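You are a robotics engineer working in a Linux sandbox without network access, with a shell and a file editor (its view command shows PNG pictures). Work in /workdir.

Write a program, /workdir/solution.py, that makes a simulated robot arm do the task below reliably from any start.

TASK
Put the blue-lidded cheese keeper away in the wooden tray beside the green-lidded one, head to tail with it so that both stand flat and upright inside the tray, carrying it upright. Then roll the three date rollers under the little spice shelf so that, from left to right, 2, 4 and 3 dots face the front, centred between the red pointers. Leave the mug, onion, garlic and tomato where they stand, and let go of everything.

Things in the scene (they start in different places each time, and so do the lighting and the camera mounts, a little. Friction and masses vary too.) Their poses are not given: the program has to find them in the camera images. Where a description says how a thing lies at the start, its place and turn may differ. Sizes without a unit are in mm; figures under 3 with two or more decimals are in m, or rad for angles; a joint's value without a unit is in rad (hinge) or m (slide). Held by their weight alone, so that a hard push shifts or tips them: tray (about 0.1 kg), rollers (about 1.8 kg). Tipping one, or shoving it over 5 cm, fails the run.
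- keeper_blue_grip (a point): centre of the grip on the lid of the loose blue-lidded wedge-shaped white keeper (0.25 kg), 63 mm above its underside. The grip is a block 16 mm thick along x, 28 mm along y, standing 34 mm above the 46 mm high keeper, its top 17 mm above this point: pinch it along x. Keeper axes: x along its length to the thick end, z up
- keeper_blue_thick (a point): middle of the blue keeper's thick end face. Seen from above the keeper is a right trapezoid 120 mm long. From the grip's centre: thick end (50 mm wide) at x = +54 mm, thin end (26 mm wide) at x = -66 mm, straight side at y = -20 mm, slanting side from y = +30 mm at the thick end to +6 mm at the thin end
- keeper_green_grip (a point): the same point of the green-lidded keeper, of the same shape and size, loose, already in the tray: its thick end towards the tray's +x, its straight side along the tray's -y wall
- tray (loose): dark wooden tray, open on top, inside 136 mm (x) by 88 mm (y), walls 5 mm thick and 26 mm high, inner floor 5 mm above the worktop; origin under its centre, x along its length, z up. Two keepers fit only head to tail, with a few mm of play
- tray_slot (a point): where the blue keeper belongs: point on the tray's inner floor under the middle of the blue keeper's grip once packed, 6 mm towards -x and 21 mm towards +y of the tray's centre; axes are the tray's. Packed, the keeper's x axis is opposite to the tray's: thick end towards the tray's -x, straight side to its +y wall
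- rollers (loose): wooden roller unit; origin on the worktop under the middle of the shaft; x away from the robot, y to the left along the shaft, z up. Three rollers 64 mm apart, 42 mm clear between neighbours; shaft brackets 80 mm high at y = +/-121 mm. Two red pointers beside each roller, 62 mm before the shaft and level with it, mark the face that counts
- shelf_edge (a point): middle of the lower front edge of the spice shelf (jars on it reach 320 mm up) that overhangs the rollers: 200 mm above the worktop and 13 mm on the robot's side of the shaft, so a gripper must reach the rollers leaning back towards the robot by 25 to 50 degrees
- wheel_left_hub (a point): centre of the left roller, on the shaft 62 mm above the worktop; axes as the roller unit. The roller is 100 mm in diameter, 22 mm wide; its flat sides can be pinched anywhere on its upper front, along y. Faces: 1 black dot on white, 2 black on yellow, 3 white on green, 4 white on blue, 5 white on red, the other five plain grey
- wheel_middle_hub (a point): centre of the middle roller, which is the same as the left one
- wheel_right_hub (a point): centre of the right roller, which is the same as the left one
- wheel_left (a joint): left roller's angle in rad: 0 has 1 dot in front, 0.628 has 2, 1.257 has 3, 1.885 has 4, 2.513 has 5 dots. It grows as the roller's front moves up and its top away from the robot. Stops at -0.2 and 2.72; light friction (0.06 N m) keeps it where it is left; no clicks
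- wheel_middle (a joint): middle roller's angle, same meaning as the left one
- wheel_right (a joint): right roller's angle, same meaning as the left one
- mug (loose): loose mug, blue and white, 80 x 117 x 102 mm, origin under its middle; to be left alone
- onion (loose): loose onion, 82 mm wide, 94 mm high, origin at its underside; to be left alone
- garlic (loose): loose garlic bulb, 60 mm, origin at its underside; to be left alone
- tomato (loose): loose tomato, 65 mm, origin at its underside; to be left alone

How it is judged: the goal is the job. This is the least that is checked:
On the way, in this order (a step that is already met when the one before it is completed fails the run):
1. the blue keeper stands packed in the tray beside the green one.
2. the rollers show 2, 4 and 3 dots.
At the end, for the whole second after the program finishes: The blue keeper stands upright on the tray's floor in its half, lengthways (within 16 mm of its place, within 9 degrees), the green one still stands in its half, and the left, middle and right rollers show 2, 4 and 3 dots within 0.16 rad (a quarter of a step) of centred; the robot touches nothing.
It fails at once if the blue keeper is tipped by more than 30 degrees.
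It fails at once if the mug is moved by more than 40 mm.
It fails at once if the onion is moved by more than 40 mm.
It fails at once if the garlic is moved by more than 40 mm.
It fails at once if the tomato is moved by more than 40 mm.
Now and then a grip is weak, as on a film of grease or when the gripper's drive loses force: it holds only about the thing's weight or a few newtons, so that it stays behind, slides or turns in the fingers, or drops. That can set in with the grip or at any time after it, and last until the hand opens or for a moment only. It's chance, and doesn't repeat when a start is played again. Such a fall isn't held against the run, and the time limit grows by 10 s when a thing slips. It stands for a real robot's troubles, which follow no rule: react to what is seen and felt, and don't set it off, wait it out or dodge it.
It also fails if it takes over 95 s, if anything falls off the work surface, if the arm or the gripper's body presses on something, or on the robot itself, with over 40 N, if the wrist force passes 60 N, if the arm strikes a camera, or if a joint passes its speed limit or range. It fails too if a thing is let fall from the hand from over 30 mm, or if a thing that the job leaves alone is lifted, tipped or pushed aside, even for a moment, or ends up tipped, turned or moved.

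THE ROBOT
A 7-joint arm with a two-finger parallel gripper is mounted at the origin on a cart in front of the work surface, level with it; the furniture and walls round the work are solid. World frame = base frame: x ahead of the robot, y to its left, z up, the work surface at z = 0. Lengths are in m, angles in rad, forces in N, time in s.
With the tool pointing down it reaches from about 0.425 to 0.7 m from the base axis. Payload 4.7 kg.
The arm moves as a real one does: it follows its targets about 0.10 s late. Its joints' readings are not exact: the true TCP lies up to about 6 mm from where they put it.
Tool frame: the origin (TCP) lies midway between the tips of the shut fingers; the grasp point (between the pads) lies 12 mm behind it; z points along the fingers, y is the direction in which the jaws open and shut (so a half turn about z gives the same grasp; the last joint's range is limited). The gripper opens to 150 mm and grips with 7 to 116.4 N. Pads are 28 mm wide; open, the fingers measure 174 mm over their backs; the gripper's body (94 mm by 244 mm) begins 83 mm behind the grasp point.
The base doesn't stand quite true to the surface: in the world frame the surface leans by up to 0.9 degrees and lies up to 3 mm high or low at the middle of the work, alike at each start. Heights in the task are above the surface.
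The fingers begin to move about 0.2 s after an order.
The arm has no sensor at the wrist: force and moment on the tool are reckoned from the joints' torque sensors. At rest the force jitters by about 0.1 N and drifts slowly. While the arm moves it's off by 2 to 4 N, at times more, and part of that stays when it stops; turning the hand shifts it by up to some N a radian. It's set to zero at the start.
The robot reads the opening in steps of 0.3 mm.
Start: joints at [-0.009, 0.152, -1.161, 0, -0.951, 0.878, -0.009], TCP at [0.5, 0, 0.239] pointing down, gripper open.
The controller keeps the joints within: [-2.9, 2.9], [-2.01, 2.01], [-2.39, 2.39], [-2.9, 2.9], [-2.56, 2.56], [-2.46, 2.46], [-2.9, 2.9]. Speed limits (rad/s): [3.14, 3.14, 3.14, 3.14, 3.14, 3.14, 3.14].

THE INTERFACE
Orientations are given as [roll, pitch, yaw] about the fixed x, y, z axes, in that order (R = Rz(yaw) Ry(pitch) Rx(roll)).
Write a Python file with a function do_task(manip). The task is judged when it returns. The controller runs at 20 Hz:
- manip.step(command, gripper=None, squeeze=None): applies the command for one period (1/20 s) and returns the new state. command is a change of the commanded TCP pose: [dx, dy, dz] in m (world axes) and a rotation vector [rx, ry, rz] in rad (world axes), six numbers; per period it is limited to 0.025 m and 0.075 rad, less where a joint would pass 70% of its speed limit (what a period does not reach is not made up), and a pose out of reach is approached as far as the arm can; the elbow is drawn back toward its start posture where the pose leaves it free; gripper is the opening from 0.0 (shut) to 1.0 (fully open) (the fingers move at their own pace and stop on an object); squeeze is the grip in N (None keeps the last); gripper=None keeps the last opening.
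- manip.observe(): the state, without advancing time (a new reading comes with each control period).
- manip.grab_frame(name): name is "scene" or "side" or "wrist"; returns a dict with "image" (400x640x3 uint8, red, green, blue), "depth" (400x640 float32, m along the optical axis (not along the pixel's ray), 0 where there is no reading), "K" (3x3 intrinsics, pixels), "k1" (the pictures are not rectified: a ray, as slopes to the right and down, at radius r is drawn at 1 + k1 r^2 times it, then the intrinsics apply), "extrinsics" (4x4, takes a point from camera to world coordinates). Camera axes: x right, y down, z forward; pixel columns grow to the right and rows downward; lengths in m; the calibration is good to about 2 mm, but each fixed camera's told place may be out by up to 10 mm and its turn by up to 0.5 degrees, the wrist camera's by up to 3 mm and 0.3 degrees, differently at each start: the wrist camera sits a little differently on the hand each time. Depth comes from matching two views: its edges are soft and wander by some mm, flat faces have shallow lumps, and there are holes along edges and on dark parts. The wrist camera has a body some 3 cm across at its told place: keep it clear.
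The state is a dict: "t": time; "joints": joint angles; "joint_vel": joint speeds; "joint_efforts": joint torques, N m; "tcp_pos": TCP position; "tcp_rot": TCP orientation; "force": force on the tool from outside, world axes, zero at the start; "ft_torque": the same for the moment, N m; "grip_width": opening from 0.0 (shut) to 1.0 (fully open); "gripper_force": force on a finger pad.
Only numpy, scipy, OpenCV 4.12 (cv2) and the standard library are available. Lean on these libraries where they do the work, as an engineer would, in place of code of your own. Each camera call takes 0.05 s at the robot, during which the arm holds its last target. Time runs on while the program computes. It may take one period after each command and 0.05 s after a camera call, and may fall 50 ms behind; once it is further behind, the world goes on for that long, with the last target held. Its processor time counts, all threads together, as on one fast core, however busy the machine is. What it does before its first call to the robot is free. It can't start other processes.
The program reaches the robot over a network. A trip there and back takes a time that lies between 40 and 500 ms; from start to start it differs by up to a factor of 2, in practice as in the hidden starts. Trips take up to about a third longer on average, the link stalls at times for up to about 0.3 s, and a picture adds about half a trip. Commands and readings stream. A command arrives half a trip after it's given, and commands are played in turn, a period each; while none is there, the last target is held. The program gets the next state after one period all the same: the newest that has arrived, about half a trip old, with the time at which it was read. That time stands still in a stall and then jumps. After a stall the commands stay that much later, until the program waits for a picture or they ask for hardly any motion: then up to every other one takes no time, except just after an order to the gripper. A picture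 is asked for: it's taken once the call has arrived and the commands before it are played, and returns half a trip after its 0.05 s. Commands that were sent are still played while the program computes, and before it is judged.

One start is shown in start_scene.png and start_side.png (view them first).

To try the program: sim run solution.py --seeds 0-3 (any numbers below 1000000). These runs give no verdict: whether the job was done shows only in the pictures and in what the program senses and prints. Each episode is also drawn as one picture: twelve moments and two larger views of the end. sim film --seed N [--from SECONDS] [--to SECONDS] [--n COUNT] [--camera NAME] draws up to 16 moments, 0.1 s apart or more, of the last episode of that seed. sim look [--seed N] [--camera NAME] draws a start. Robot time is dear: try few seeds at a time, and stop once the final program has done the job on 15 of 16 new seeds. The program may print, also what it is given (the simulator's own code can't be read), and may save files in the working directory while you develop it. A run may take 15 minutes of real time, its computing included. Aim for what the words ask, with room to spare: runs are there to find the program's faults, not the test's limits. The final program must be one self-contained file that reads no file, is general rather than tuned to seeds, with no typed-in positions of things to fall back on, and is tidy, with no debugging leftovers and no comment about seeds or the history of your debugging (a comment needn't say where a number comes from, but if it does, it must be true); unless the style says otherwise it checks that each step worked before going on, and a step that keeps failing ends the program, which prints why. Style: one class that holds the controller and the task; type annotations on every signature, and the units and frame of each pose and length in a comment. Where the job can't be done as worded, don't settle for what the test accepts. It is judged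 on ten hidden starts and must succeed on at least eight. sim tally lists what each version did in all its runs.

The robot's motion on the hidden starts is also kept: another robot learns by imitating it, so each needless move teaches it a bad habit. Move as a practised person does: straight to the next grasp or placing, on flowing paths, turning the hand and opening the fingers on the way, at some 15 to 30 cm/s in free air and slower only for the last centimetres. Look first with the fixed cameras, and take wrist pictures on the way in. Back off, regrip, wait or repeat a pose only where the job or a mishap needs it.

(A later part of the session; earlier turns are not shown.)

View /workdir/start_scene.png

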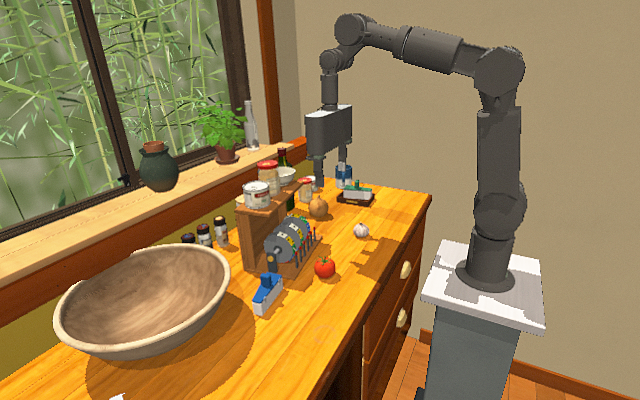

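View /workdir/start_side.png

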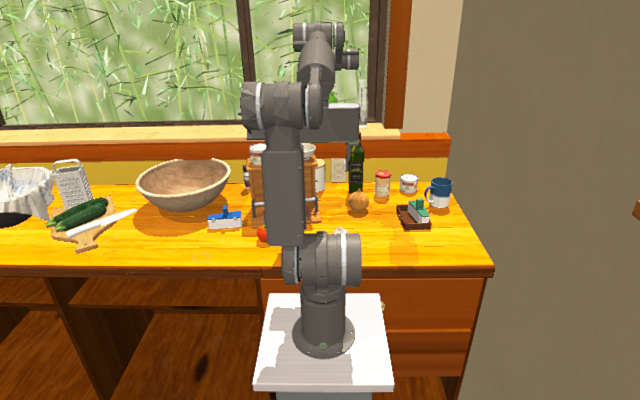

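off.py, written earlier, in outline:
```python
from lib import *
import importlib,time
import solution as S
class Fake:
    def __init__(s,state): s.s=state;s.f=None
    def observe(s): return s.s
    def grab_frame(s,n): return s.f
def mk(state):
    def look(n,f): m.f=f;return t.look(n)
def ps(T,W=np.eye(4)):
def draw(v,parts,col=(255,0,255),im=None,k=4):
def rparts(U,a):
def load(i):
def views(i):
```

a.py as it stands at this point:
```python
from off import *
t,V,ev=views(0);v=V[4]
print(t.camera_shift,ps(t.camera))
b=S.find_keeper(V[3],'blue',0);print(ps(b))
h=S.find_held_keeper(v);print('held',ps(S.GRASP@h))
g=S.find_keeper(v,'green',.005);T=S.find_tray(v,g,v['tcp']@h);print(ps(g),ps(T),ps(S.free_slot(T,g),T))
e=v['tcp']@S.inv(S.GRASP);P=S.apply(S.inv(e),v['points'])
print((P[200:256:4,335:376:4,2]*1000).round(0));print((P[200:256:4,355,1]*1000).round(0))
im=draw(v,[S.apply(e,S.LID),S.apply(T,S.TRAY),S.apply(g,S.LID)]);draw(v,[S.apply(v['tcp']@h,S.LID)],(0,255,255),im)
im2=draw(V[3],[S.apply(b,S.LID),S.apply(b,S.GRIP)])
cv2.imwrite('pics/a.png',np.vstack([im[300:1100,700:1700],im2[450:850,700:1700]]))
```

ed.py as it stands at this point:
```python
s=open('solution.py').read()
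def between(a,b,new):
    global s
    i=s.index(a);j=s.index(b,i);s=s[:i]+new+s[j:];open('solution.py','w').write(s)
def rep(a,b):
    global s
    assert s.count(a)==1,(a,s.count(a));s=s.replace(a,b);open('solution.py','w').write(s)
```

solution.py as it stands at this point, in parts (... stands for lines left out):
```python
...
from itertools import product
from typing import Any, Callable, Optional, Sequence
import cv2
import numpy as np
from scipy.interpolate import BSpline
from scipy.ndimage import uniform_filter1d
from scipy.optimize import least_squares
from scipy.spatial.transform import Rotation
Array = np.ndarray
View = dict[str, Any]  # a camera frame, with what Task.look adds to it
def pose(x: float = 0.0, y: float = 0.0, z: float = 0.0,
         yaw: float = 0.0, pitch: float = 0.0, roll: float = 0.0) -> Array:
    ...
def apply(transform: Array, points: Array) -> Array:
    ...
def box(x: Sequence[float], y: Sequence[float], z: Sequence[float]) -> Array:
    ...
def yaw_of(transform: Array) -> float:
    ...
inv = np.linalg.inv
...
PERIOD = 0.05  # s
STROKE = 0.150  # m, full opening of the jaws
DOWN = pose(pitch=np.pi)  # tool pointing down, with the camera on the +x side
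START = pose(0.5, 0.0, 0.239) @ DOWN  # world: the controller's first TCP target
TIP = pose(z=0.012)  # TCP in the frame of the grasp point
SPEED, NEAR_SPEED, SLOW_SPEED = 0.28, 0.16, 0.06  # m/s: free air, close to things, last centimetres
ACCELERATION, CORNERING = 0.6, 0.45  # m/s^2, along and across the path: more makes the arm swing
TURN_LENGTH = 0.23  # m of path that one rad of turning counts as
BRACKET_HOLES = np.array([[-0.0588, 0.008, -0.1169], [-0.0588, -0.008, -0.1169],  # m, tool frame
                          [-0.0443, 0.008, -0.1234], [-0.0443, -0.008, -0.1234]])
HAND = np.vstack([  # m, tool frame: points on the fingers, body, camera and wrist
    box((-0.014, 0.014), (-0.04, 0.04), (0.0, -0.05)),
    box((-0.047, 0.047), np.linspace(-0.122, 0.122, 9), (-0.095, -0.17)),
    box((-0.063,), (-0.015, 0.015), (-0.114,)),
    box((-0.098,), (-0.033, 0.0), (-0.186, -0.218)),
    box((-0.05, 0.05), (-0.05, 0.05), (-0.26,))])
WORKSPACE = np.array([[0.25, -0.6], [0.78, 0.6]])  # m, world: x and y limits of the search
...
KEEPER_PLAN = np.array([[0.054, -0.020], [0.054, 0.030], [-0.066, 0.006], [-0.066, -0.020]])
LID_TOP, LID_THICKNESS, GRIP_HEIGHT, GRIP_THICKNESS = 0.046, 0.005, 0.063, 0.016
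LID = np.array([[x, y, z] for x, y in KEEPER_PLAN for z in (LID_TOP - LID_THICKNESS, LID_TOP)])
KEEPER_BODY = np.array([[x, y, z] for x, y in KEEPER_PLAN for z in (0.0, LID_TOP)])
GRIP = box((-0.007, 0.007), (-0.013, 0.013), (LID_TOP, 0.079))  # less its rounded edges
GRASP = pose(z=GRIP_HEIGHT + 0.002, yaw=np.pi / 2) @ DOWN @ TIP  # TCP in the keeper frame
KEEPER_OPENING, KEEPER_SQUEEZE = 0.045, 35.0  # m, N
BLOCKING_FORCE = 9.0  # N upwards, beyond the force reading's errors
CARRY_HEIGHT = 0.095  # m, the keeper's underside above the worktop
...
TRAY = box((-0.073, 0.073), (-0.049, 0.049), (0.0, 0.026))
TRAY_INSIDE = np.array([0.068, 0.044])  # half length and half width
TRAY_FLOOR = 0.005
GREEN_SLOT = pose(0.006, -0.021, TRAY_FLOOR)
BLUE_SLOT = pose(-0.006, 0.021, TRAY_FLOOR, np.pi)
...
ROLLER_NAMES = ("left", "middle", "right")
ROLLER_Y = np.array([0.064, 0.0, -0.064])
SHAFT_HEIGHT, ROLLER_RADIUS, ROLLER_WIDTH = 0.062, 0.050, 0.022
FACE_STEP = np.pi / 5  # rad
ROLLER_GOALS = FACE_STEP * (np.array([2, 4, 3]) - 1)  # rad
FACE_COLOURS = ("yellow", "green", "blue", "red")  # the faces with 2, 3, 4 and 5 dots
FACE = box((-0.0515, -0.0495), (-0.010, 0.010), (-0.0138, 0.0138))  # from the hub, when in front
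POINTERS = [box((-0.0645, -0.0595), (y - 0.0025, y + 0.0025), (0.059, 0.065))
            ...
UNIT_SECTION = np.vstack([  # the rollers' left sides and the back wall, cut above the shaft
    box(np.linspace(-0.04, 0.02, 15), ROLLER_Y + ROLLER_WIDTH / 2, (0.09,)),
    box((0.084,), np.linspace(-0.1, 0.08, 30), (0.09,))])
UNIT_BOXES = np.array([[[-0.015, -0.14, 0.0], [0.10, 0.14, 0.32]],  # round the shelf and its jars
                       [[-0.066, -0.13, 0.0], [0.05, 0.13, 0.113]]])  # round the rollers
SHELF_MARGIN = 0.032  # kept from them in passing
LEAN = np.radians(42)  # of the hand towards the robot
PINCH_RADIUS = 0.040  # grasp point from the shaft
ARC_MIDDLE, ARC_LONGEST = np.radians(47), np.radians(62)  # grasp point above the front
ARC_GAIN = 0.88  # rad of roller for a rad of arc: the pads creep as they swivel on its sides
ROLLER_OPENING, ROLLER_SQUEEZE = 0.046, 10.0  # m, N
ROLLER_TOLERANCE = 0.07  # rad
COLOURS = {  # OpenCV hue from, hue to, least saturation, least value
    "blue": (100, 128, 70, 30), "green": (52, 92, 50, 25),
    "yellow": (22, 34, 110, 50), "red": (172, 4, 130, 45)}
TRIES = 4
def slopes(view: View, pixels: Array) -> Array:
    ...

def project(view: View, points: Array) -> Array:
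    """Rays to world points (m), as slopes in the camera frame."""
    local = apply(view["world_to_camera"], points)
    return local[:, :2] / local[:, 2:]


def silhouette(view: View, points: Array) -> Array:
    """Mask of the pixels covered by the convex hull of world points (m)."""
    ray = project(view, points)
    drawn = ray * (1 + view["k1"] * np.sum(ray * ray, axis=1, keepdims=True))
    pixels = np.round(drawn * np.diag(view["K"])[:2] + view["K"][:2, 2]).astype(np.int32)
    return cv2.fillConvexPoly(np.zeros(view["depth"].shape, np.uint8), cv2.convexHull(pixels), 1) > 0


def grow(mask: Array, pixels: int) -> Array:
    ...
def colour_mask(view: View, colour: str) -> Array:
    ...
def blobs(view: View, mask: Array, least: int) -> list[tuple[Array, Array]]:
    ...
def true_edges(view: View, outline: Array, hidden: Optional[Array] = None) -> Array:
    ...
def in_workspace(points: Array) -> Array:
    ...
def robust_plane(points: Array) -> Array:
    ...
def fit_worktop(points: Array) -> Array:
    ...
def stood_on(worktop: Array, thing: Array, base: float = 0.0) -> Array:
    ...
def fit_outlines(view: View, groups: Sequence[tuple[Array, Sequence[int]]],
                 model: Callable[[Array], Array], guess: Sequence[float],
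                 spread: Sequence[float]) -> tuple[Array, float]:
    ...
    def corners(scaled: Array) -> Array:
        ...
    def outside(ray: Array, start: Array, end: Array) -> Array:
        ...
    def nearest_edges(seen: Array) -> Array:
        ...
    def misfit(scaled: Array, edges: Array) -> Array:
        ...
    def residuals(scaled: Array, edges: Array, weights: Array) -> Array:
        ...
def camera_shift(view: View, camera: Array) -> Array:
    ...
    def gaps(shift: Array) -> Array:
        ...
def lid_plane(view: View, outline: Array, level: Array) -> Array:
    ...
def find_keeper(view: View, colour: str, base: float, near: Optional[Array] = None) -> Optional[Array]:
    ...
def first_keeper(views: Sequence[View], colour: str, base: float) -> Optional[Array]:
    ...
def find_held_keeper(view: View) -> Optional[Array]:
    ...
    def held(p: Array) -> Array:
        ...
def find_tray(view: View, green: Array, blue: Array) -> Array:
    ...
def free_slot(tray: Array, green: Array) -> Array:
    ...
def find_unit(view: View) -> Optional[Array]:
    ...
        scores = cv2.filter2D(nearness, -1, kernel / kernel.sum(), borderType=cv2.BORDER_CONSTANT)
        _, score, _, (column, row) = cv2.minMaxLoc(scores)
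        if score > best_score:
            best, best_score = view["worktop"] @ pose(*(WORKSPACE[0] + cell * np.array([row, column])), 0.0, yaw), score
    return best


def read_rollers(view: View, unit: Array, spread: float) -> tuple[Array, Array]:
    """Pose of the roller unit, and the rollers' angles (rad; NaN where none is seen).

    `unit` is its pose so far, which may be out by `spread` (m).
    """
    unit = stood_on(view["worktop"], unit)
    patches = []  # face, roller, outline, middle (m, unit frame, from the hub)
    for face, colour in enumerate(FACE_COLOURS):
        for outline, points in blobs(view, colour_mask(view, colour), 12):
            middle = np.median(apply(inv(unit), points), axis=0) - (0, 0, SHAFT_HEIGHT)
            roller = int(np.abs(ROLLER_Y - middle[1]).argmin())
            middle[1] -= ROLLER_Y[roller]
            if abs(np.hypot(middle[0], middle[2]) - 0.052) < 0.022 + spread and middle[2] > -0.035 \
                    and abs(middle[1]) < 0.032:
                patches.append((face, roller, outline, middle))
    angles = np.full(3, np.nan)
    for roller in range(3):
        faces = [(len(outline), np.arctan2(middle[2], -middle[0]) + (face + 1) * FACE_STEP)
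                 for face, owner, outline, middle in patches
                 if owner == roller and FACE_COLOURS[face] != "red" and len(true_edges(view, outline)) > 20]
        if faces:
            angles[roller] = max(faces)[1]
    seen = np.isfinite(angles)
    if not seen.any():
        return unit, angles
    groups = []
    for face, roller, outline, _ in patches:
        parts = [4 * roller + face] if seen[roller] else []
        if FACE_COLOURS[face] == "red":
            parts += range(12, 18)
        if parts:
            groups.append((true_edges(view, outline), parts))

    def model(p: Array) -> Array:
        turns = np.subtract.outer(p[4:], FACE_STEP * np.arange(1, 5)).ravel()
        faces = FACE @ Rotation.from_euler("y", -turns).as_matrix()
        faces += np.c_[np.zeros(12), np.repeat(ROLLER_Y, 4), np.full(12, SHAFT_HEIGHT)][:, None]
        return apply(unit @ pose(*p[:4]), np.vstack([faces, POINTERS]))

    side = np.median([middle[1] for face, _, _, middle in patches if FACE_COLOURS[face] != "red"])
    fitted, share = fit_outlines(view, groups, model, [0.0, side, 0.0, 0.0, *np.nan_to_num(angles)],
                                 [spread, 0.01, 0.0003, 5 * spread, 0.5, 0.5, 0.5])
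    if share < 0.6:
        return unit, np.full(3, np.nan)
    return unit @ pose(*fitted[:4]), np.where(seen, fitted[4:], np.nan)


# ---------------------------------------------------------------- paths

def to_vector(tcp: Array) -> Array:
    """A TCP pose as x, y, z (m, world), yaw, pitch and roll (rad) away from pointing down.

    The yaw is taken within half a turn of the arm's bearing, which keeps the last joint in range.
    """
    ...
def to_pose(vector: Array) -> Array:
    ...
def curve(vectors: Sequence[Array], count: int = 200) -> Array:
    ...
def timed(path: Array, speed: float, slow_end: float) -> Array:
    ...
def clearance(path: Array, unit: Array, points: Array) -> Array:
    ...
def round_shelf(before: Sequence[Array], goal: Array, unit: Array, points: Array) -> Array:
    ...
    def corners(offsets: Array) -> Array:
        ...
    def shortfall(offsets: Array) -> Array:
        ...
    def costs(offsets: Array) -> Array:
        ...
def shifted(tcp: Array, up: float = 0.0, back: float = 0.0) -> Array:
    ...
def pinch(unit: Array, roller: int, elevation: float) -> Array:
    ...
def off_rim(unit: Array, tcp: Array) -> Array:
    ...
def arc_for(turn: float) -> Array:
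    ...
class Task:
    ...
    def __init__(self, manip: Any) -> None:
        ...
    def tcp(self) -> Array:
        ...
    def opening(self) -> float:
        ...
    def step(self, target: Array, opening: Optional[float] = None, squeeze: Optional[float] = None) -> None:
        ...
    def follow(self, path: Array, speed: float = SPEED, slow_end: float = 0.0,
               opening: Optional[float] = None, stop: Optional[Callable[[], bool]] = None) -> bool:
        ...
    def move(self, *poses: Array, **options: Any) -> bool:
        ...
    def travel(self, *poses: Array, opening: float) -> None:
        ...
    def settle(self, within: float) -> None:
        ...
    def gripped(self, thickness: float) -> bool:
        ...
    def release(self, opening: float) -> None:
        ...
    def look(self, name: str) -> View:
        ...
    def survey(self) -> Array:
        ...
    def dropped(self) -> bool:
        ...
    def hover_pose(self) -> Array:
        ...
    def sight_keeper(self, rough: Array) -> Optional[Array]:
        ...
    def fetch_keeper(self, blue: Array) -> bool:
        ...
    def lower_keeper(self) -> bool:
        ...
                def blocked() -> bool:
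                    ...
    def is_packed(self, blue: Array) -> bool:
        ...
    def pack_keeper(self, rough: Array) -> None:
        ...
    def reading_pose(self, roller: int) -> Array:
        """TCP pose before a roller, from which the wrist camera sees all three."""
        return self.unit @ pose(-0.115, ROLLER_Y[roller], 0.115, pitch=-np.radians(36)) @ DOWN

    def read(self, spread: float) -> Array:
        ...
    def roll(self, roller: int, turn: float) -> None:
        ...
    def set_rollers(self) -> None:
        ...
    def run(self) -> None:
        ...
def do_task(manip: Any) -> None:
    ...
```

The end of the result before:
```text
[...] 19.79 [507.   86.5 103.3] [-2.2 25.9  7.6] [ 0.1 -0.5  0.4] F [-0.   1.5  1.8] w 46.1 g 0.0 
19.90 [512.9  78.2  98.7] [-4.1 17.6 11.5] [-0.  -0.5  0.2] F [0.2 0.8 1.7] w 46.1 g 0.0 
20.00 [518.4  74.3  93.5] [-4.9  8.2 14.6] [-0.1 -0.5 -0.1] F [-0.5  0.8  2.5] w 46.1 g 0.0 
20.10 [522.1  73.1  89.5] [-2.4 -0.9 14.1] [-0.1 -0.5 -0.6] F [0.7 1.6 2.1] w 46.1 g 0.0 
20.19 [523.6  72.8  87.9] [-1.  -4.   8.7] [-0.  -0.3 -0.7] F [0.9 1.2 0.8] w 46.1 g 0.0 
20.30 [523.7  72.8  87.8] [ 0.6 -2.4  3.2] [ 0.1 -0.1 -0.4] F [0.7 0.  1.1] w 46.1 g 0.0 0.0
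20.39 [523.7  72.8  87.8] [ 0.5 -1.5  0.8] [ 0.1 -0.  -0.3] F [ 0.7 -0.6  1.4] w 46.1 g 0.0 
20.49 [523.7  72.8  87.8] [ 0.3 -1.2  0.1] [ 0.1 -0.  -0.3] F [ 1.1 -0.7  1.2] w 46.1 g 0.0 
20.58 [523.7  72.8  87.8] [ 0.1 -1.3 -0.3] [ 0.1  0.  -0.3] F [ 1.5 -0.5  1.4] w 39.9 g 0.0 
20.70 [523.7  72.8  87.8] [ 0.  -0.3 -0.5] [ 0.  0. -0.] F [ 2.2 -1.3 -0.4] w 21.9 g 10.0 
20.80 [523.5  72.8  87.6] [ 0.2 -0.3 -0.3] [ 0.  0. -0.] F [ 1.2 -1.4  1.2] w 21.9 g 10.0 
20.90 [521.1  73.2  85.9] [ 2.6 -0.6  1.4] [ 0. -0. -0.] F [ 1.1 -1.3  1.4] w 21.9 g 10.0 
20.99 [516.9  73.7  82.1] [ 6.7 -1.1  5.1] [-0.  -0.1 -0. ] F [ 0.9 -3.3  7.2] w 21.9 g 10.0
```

```bash
cd /workdir; cat > a.py <<'E'
from off import *
t,V,ev=views(0);U=S.stood_on(V[2]['worktop'],S.find_unit(V[0]));ims=[]
for j,v in enumerate(V[6:10]):
    U,a=S.read_rollers(v,U,.015 if j==0 else .002);print(v['t'],ps(U),a)
    ims.append(draw(v,rparts(U,a),k=3)[150:800,350:1400])
cv2.imwrite('pics/a.png',np.vstack([np.hstack(ims[:2]),np.hstack(ims[2:4])]))
E
python3 a.py
```

View /workdir/pics/a.png

```text
13.5667 [596.4  50.2   0.3  -6.    0.3   0.3] [1.3305 1.4364 1.9397]
18.1917 [596.4  50.2   2.1  -6.    0.2   0.1] [nan nan nan]
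19.2167 [591.6  49.9   0.3  -6.2   0.3   0.2] [1.3509 1.4066 1.5279]
23.4583 [591.6  49.8   2.1  -6.2   0.2   0.1] [nan nan nan]
```

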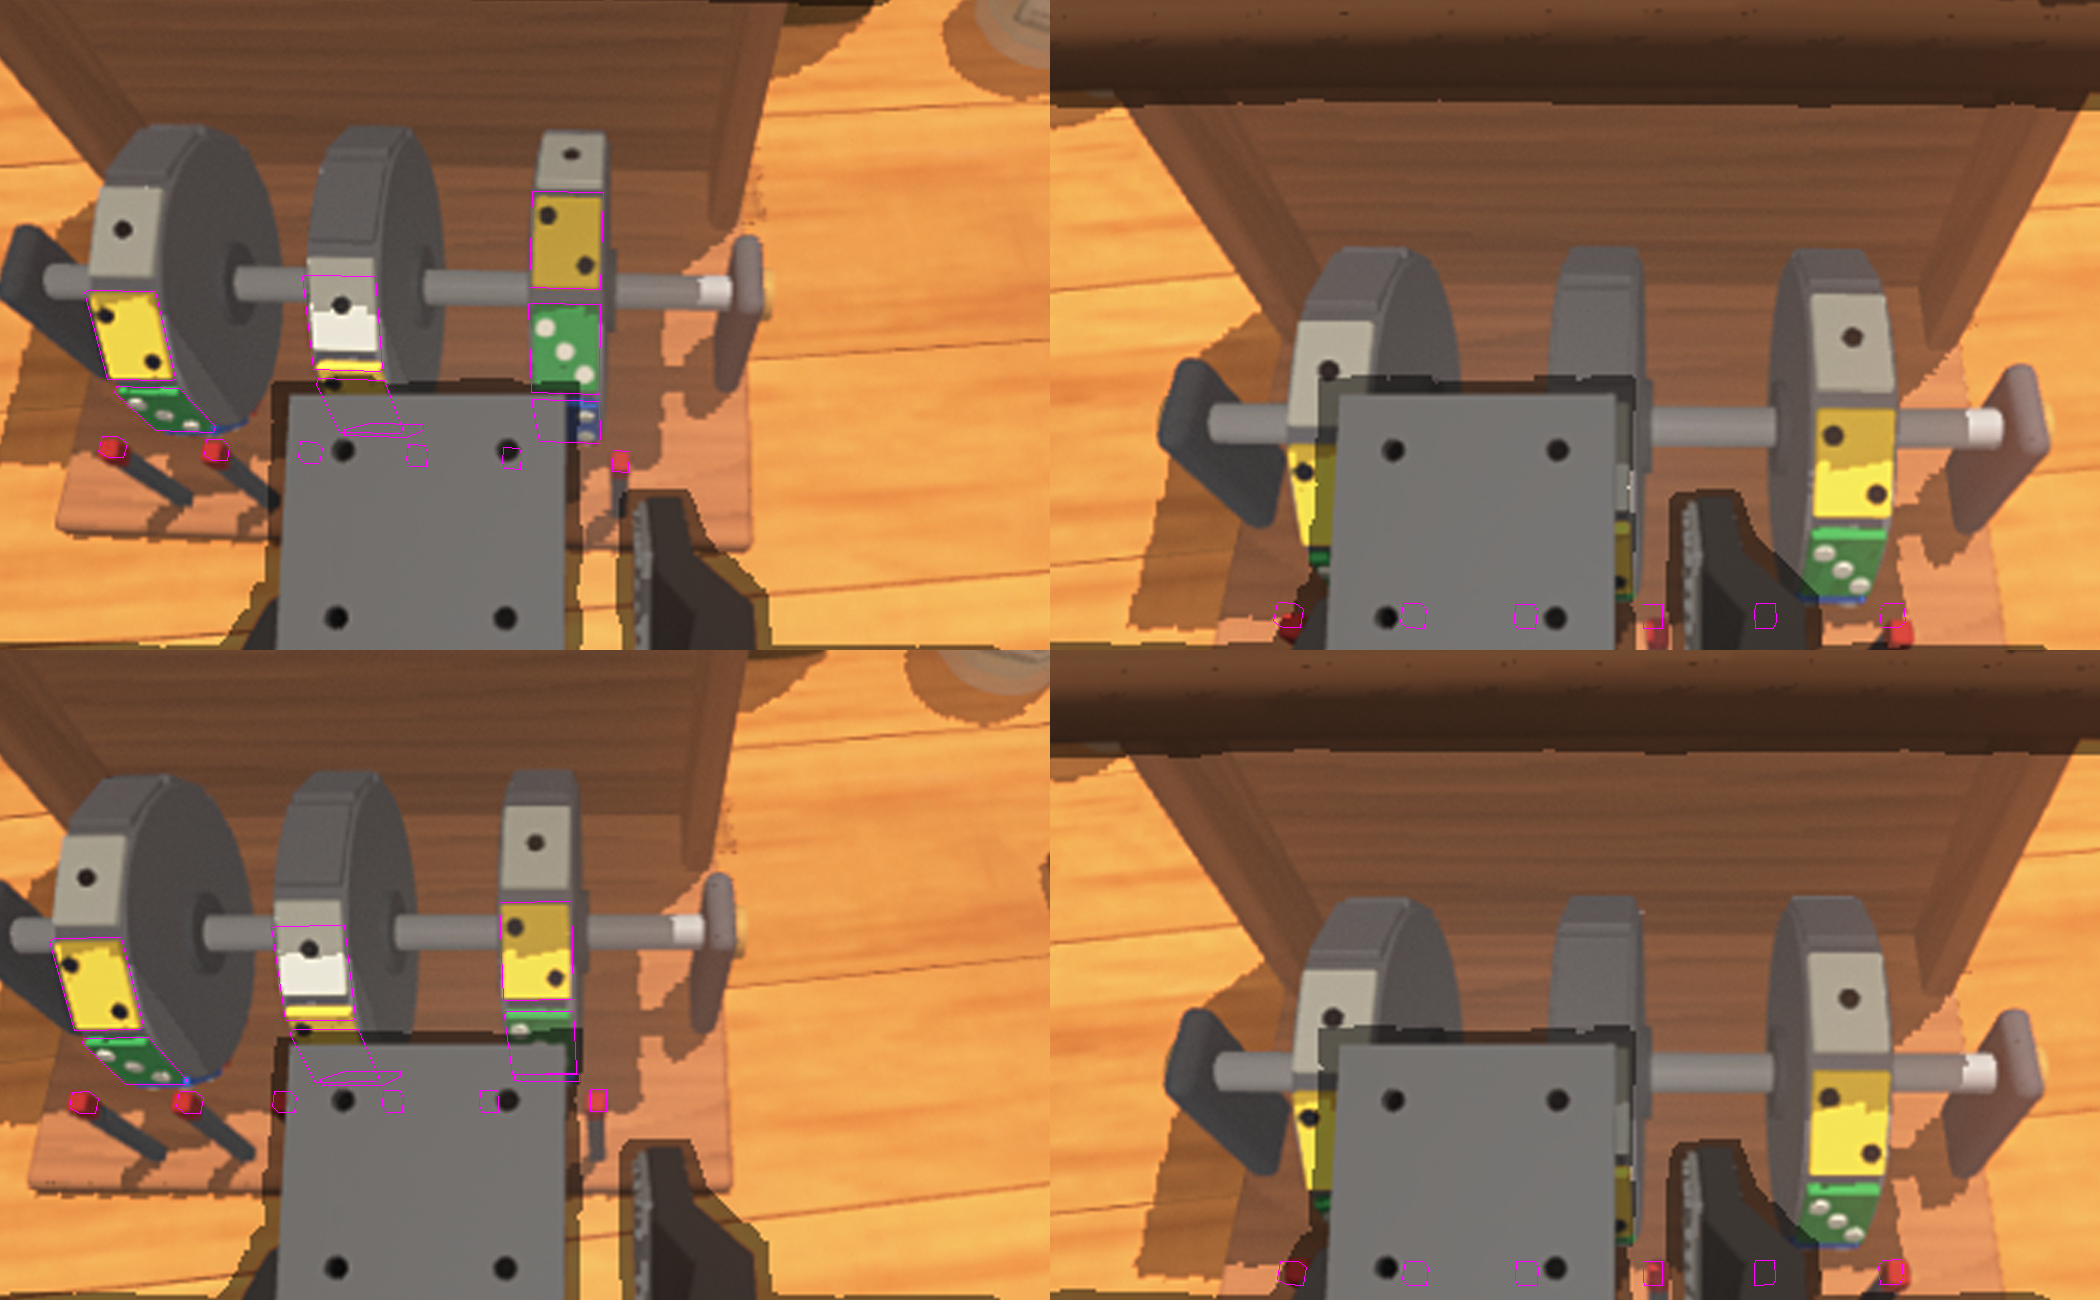

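```bash
cd /workdir; python3 - <<'E'
from ed import *
between('def silhouette','def grow','''def to_pixels(view: View, points: Array) -> Array:
    """The pixels (column, row) at which world points (m) are drawn."""
    ray = project(view, points)
    drawn = ray * (1 + view["k1"] * np.sum(ray * ray, axis=1, keepdims=True))
    return np.round(drawn * np.diag(view["K"])[:2] + view["K"][:2, 2]).astype(np.int32)


def silhouette(view: View, points: Array) -> Array:
    """Mask of the pixels covered by the convex hull of world points (m)."""
    hull = cv2.convexHull(to_pixels(view, points))
    return cv2.fillConvexPoly(np.zeros(view["depth"].shape, np.uint8), hull, 1) > 0


''')
between('def read_rollers','# ---------------------------------------------------------------- paths','''def on_faces(points: Array, angles: Array) -> Array:
    """Points (m) of a front face, put on each coloured face, in the unit's frame.

    `angles` (rad) is shaped (..., roller); the result is shaped (..., roller, face, point, 3).
    """
    turns = angles[..., None] - FACE_STEP * np.arange(1, 5)
    rotations = Rotation.from_euler("y", -turns.ravel()).as_matrix().reshape(*turns.shape, 3, 3)
    return points @ rotations + box((0.0,), ROLLER_Y, (SHAFT_HEIGHT,))[:, None, None]


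def rough_angles(view: View, unit: Array, masks: Array) -> Array:
    """For each roller the angle (rad) that best explains the faces' colour masks; NaN if none does."""
    angles = np.arange(-0.2, 2.73, 0.04)
    probes = on_faces(box((FACE[0, 0],), (-0.005, 0.005), np.linspace(-0.012, 0.012, 7)), np.tile(angles, (3, 1)).T)
    sight = apply(inv(unit), view["extrinsics"][:3, 3]) - probes
    outward = (probes.mean(axis=3, keepdims=True) - (0.0, 0.0, SHAFT_HEIGHT)) * (1.0, 0.0, 1.0) / ROLLER_RADIUS
    facing = np.clip(np.sum(sight * outward, axis=-1) / np.linalg.norm(sight, axis=-1), 0.0, 1.0)
    pixels = np.clip(to_pixels(view, apply(unit, probes.reshape(-1, 3))), 0, np.subtract(masks.shape[:0:-1], 1))
    u, v = pixels.T.reshape(2, *facing.shape)
    votes = np.where(masks[np.arange(4)[:, None], v, u], 1.0, -0.7) * facing * ~view["hidden"][v, u]
    scores = uniform_filter1d(votes.sum(axis=(2, 3)), 3, axis=0)
    return np.where(scores.max(axis=0) > 2.0, angles[scores.argmax(axis=0)], np.nan)


def read_rollers(view: View, unit: Array, turn_spread: float) -> tuple[Array, Array]:
    """Pose of the roller unit, and the rollers' angles (rad; NaN where none is seen).

    `unit` is its pose so far, which may be out by some 25 mm, and in yaw by `turn_spread` (rad).
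    """
    unit = stood_on(view["worktop"], unit)
    local = cv2.transform(view["points"], inv(unit)[:3])
    near = (cv2.inRange(local, (-0.095, -0.115, 0.025), (0.06, 0.115, 0.125)) > 0) | (view["depth"] == 0)
    masks = np.array([colour_mask(view, colour) & near for colour in FACE_COLOURS])
    # The depth of the faces on the upper front gives the unit's place to a few mm.
    faces = local[~grow(~masks[:3].any(axis=0), 2) & (view["depth"] > 0)] - (0.0, 0.0, SHAFT_HEIGHT)
    faces = faces[np.abs(faces[:, 2]) < 0.9 * ROLLER_RADIUS]
    if len(faces) < 30:
        return unit, np.full(3, np.nan)
    sideways = np.subtract.outer(faces[:, 1], ROLLER_Y)
    moved = unit @ pose(np.median(faces[:, 0] + np.sqrt(FACE[0, 0] ** 2 - faces[:, 2] ** 2)),
                        np.median(sideways[np.arange(len(faces)), np.abs(sideways).argmin(axis=1)]))
    angles = rough_angles(view, moved, np.array([grow(mask, 1) for mask in masks]))
    seen = np.isfinite(angles)
    groups = []
    for face, mask in enumerate(masks):
        for outline, points in blobs(view, mask, 12):
            roller = int(np.abs(ROLLER_Y - np.median(apply(inv(moved), points)[:, 1])).argmin())
            parts = [4 * roller + face] if seen[roller] else []
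            if FACE_COLOURS[face] == "red":
                parts += range(12, 12 + len(POINTERS))
            if parts:
                groups.append((true_edges(view, outline), parts))
    if not seen.any() or not groups:
        return unit, np.full(3, np.nan)
    fitted, share = fit_outlines(
        view, groups, lambda p: apply(moved @ pose(*p[:4]), np.vstack([*on_faces(FACE, p[4:]), POINTERS])),
        [0.0, 0.0, 0.0, 0.0, *np.nan_to_num(angles)], [0.003, 0.003, 0.0003, turn_spread, 0.1, 0.1, 0.1])
    if share < 0.55:
        return unit, np.full(3, np.nan)
    return moved @ pose(*fitted[:4]), np.where(seen, fitted[4:], np.nan)


''')
rep("pose(-0.115, ROLLER_Y[roller], 0.115, pitch=-np.radians(36))","pose(-0.13, ROLLER_Y[roller], 0.102, pitch=-np.radians(33))")
E
cat > a.py <<'E'
from off import *
of=S.fit_outlines
def ff(*a):
    r=of(*a);ff.s=r[1];return r
S.fit_outlines=ff
for r in (0,1):
  t,V,ev=views(r);U=S.stood_on(V[2]['worktop'],S.find_unit(V[0]));ims=[]
  for j,v in enumerate(V[6:]):
    t0=time.time();U,a=S.read_rollers(v,U,.07 if j==0 else .003);print(v['t'],ps(U),a,round(ff.s,2),round(time.time()-t0,3))
E
OMP_NUM_THREADS=1 python3 a.py
```

```text
13.5667 [596.   50.    0.3  -6.2   0.3   0.3] [1.3321    nan 1.9525] 0.7 0.041
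18.1917 [596.   50.    2.1  -6.2   0.2   0.1] [nan nan nan] 0.53 0.038
19.2167 [591.8  49.8   0.4  -6.4   0.3   0.2] [1.3427 0.9048 1.5273] 0.6 0.043
23.4583 [592.1  47.    1.5  -6.6   0.2   0.1] [1.3357    nan 1.4285] 0.6 0.037
24.5083 [590.8  49.2   0.1  -6.6   0.2   0.2] [1.3368 0.921  1.4363] 0.58 0.044
28.6083 [590.8  49.2   2.1  -6.6   0.2   0.1] [nan nan nan] 0.53 0.037
29.6417 [590.3  49.    0.2  -6.6   0.3   0.2] [1.3509 0.9159 1.3763] 0.57 0.046
29.775 [590.2  48.9   0.2  -6.7   0.3   0.2] [1.3554 0.9198 1.3711] 0.6 0.047
33.8167 [590.2  48.9   2.1  -6.7   0.1   0.1] [nan nan nan] 0.46 0.035
34.8583 [590.3  48.7   0.2  -6.8   0.3   0.2] [1.3491 0.9554 1.3503] 0.68 0.044
39.2 [590.3  48.7   2.1  -6.8   0.2   0.1] [nan nan nan] 0.54 0.037
40.3167 [590.7  48.3   0.3  -6.9   0.3   0.2] [1.3368 0.9443 1.3217] 0.66 0.041
45.2167 [600.8  45.5   3.3  -6.8   0.1   0.1] [   nan 1.619  1.3198] 0.67 0.039
49.2917 [606.2  44.3   3.3  -6.7   0.1   0.1] [   nan 1.7066 1.223 ] 0.71 0.035
53.2833 [606.6  44.1   3.3  -6.5   0.1   0.1] [1.3017 1.7301 1.2482] 0.75 0.03
57.3333 [609.3  43.2   3.2  -6.4   0.1   0.1] [   nan 1.7909 1.2291] 0.8 0.029
61.275 [609.2  43.1   3.4  -6.1   0.1   0.1] [1.2755 1.8084 1.2664] 0.72 0.033
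14.4333 [549.3 135.8   0.1  -6.5   0.1   0.3] [1.2078 1.2945 2.0098] 0.79 0.046
19.25 [545.2 135.1   1.5  -6.8   0.    0.2] [1.2213    nan 1.5501] 0.86 0.038
23.5083 [545.3 134.8   1.6  -6.9  -0.    0.2] [1.224     nan 1.3126] 0.75 0.036
27.8 [549.5 133.4   2.6  -6.9   0.    0.2] [   nan 1.7716 1.3064] 0.88 0.036
32.1083 [550.9 132.6   2.7  -6.9   0.1   0.2] [   nan 1.7511 1.2854] 0.89 0.034
36.1667 [551.5 132.2   2.6  -6.9   0.    0.2] [   nan 1.7544 1.2901] 0.91 0.035
40.2583 [552.  132.    2.6  -6.8   0.    0.2] [   nan 1.7573 1.2928] 0.87 0.034
44.3 [552.1 132.    2.6  -6.8   0.    0.2] [   nan 1.7654 1.3111] 0.89 0.035
```

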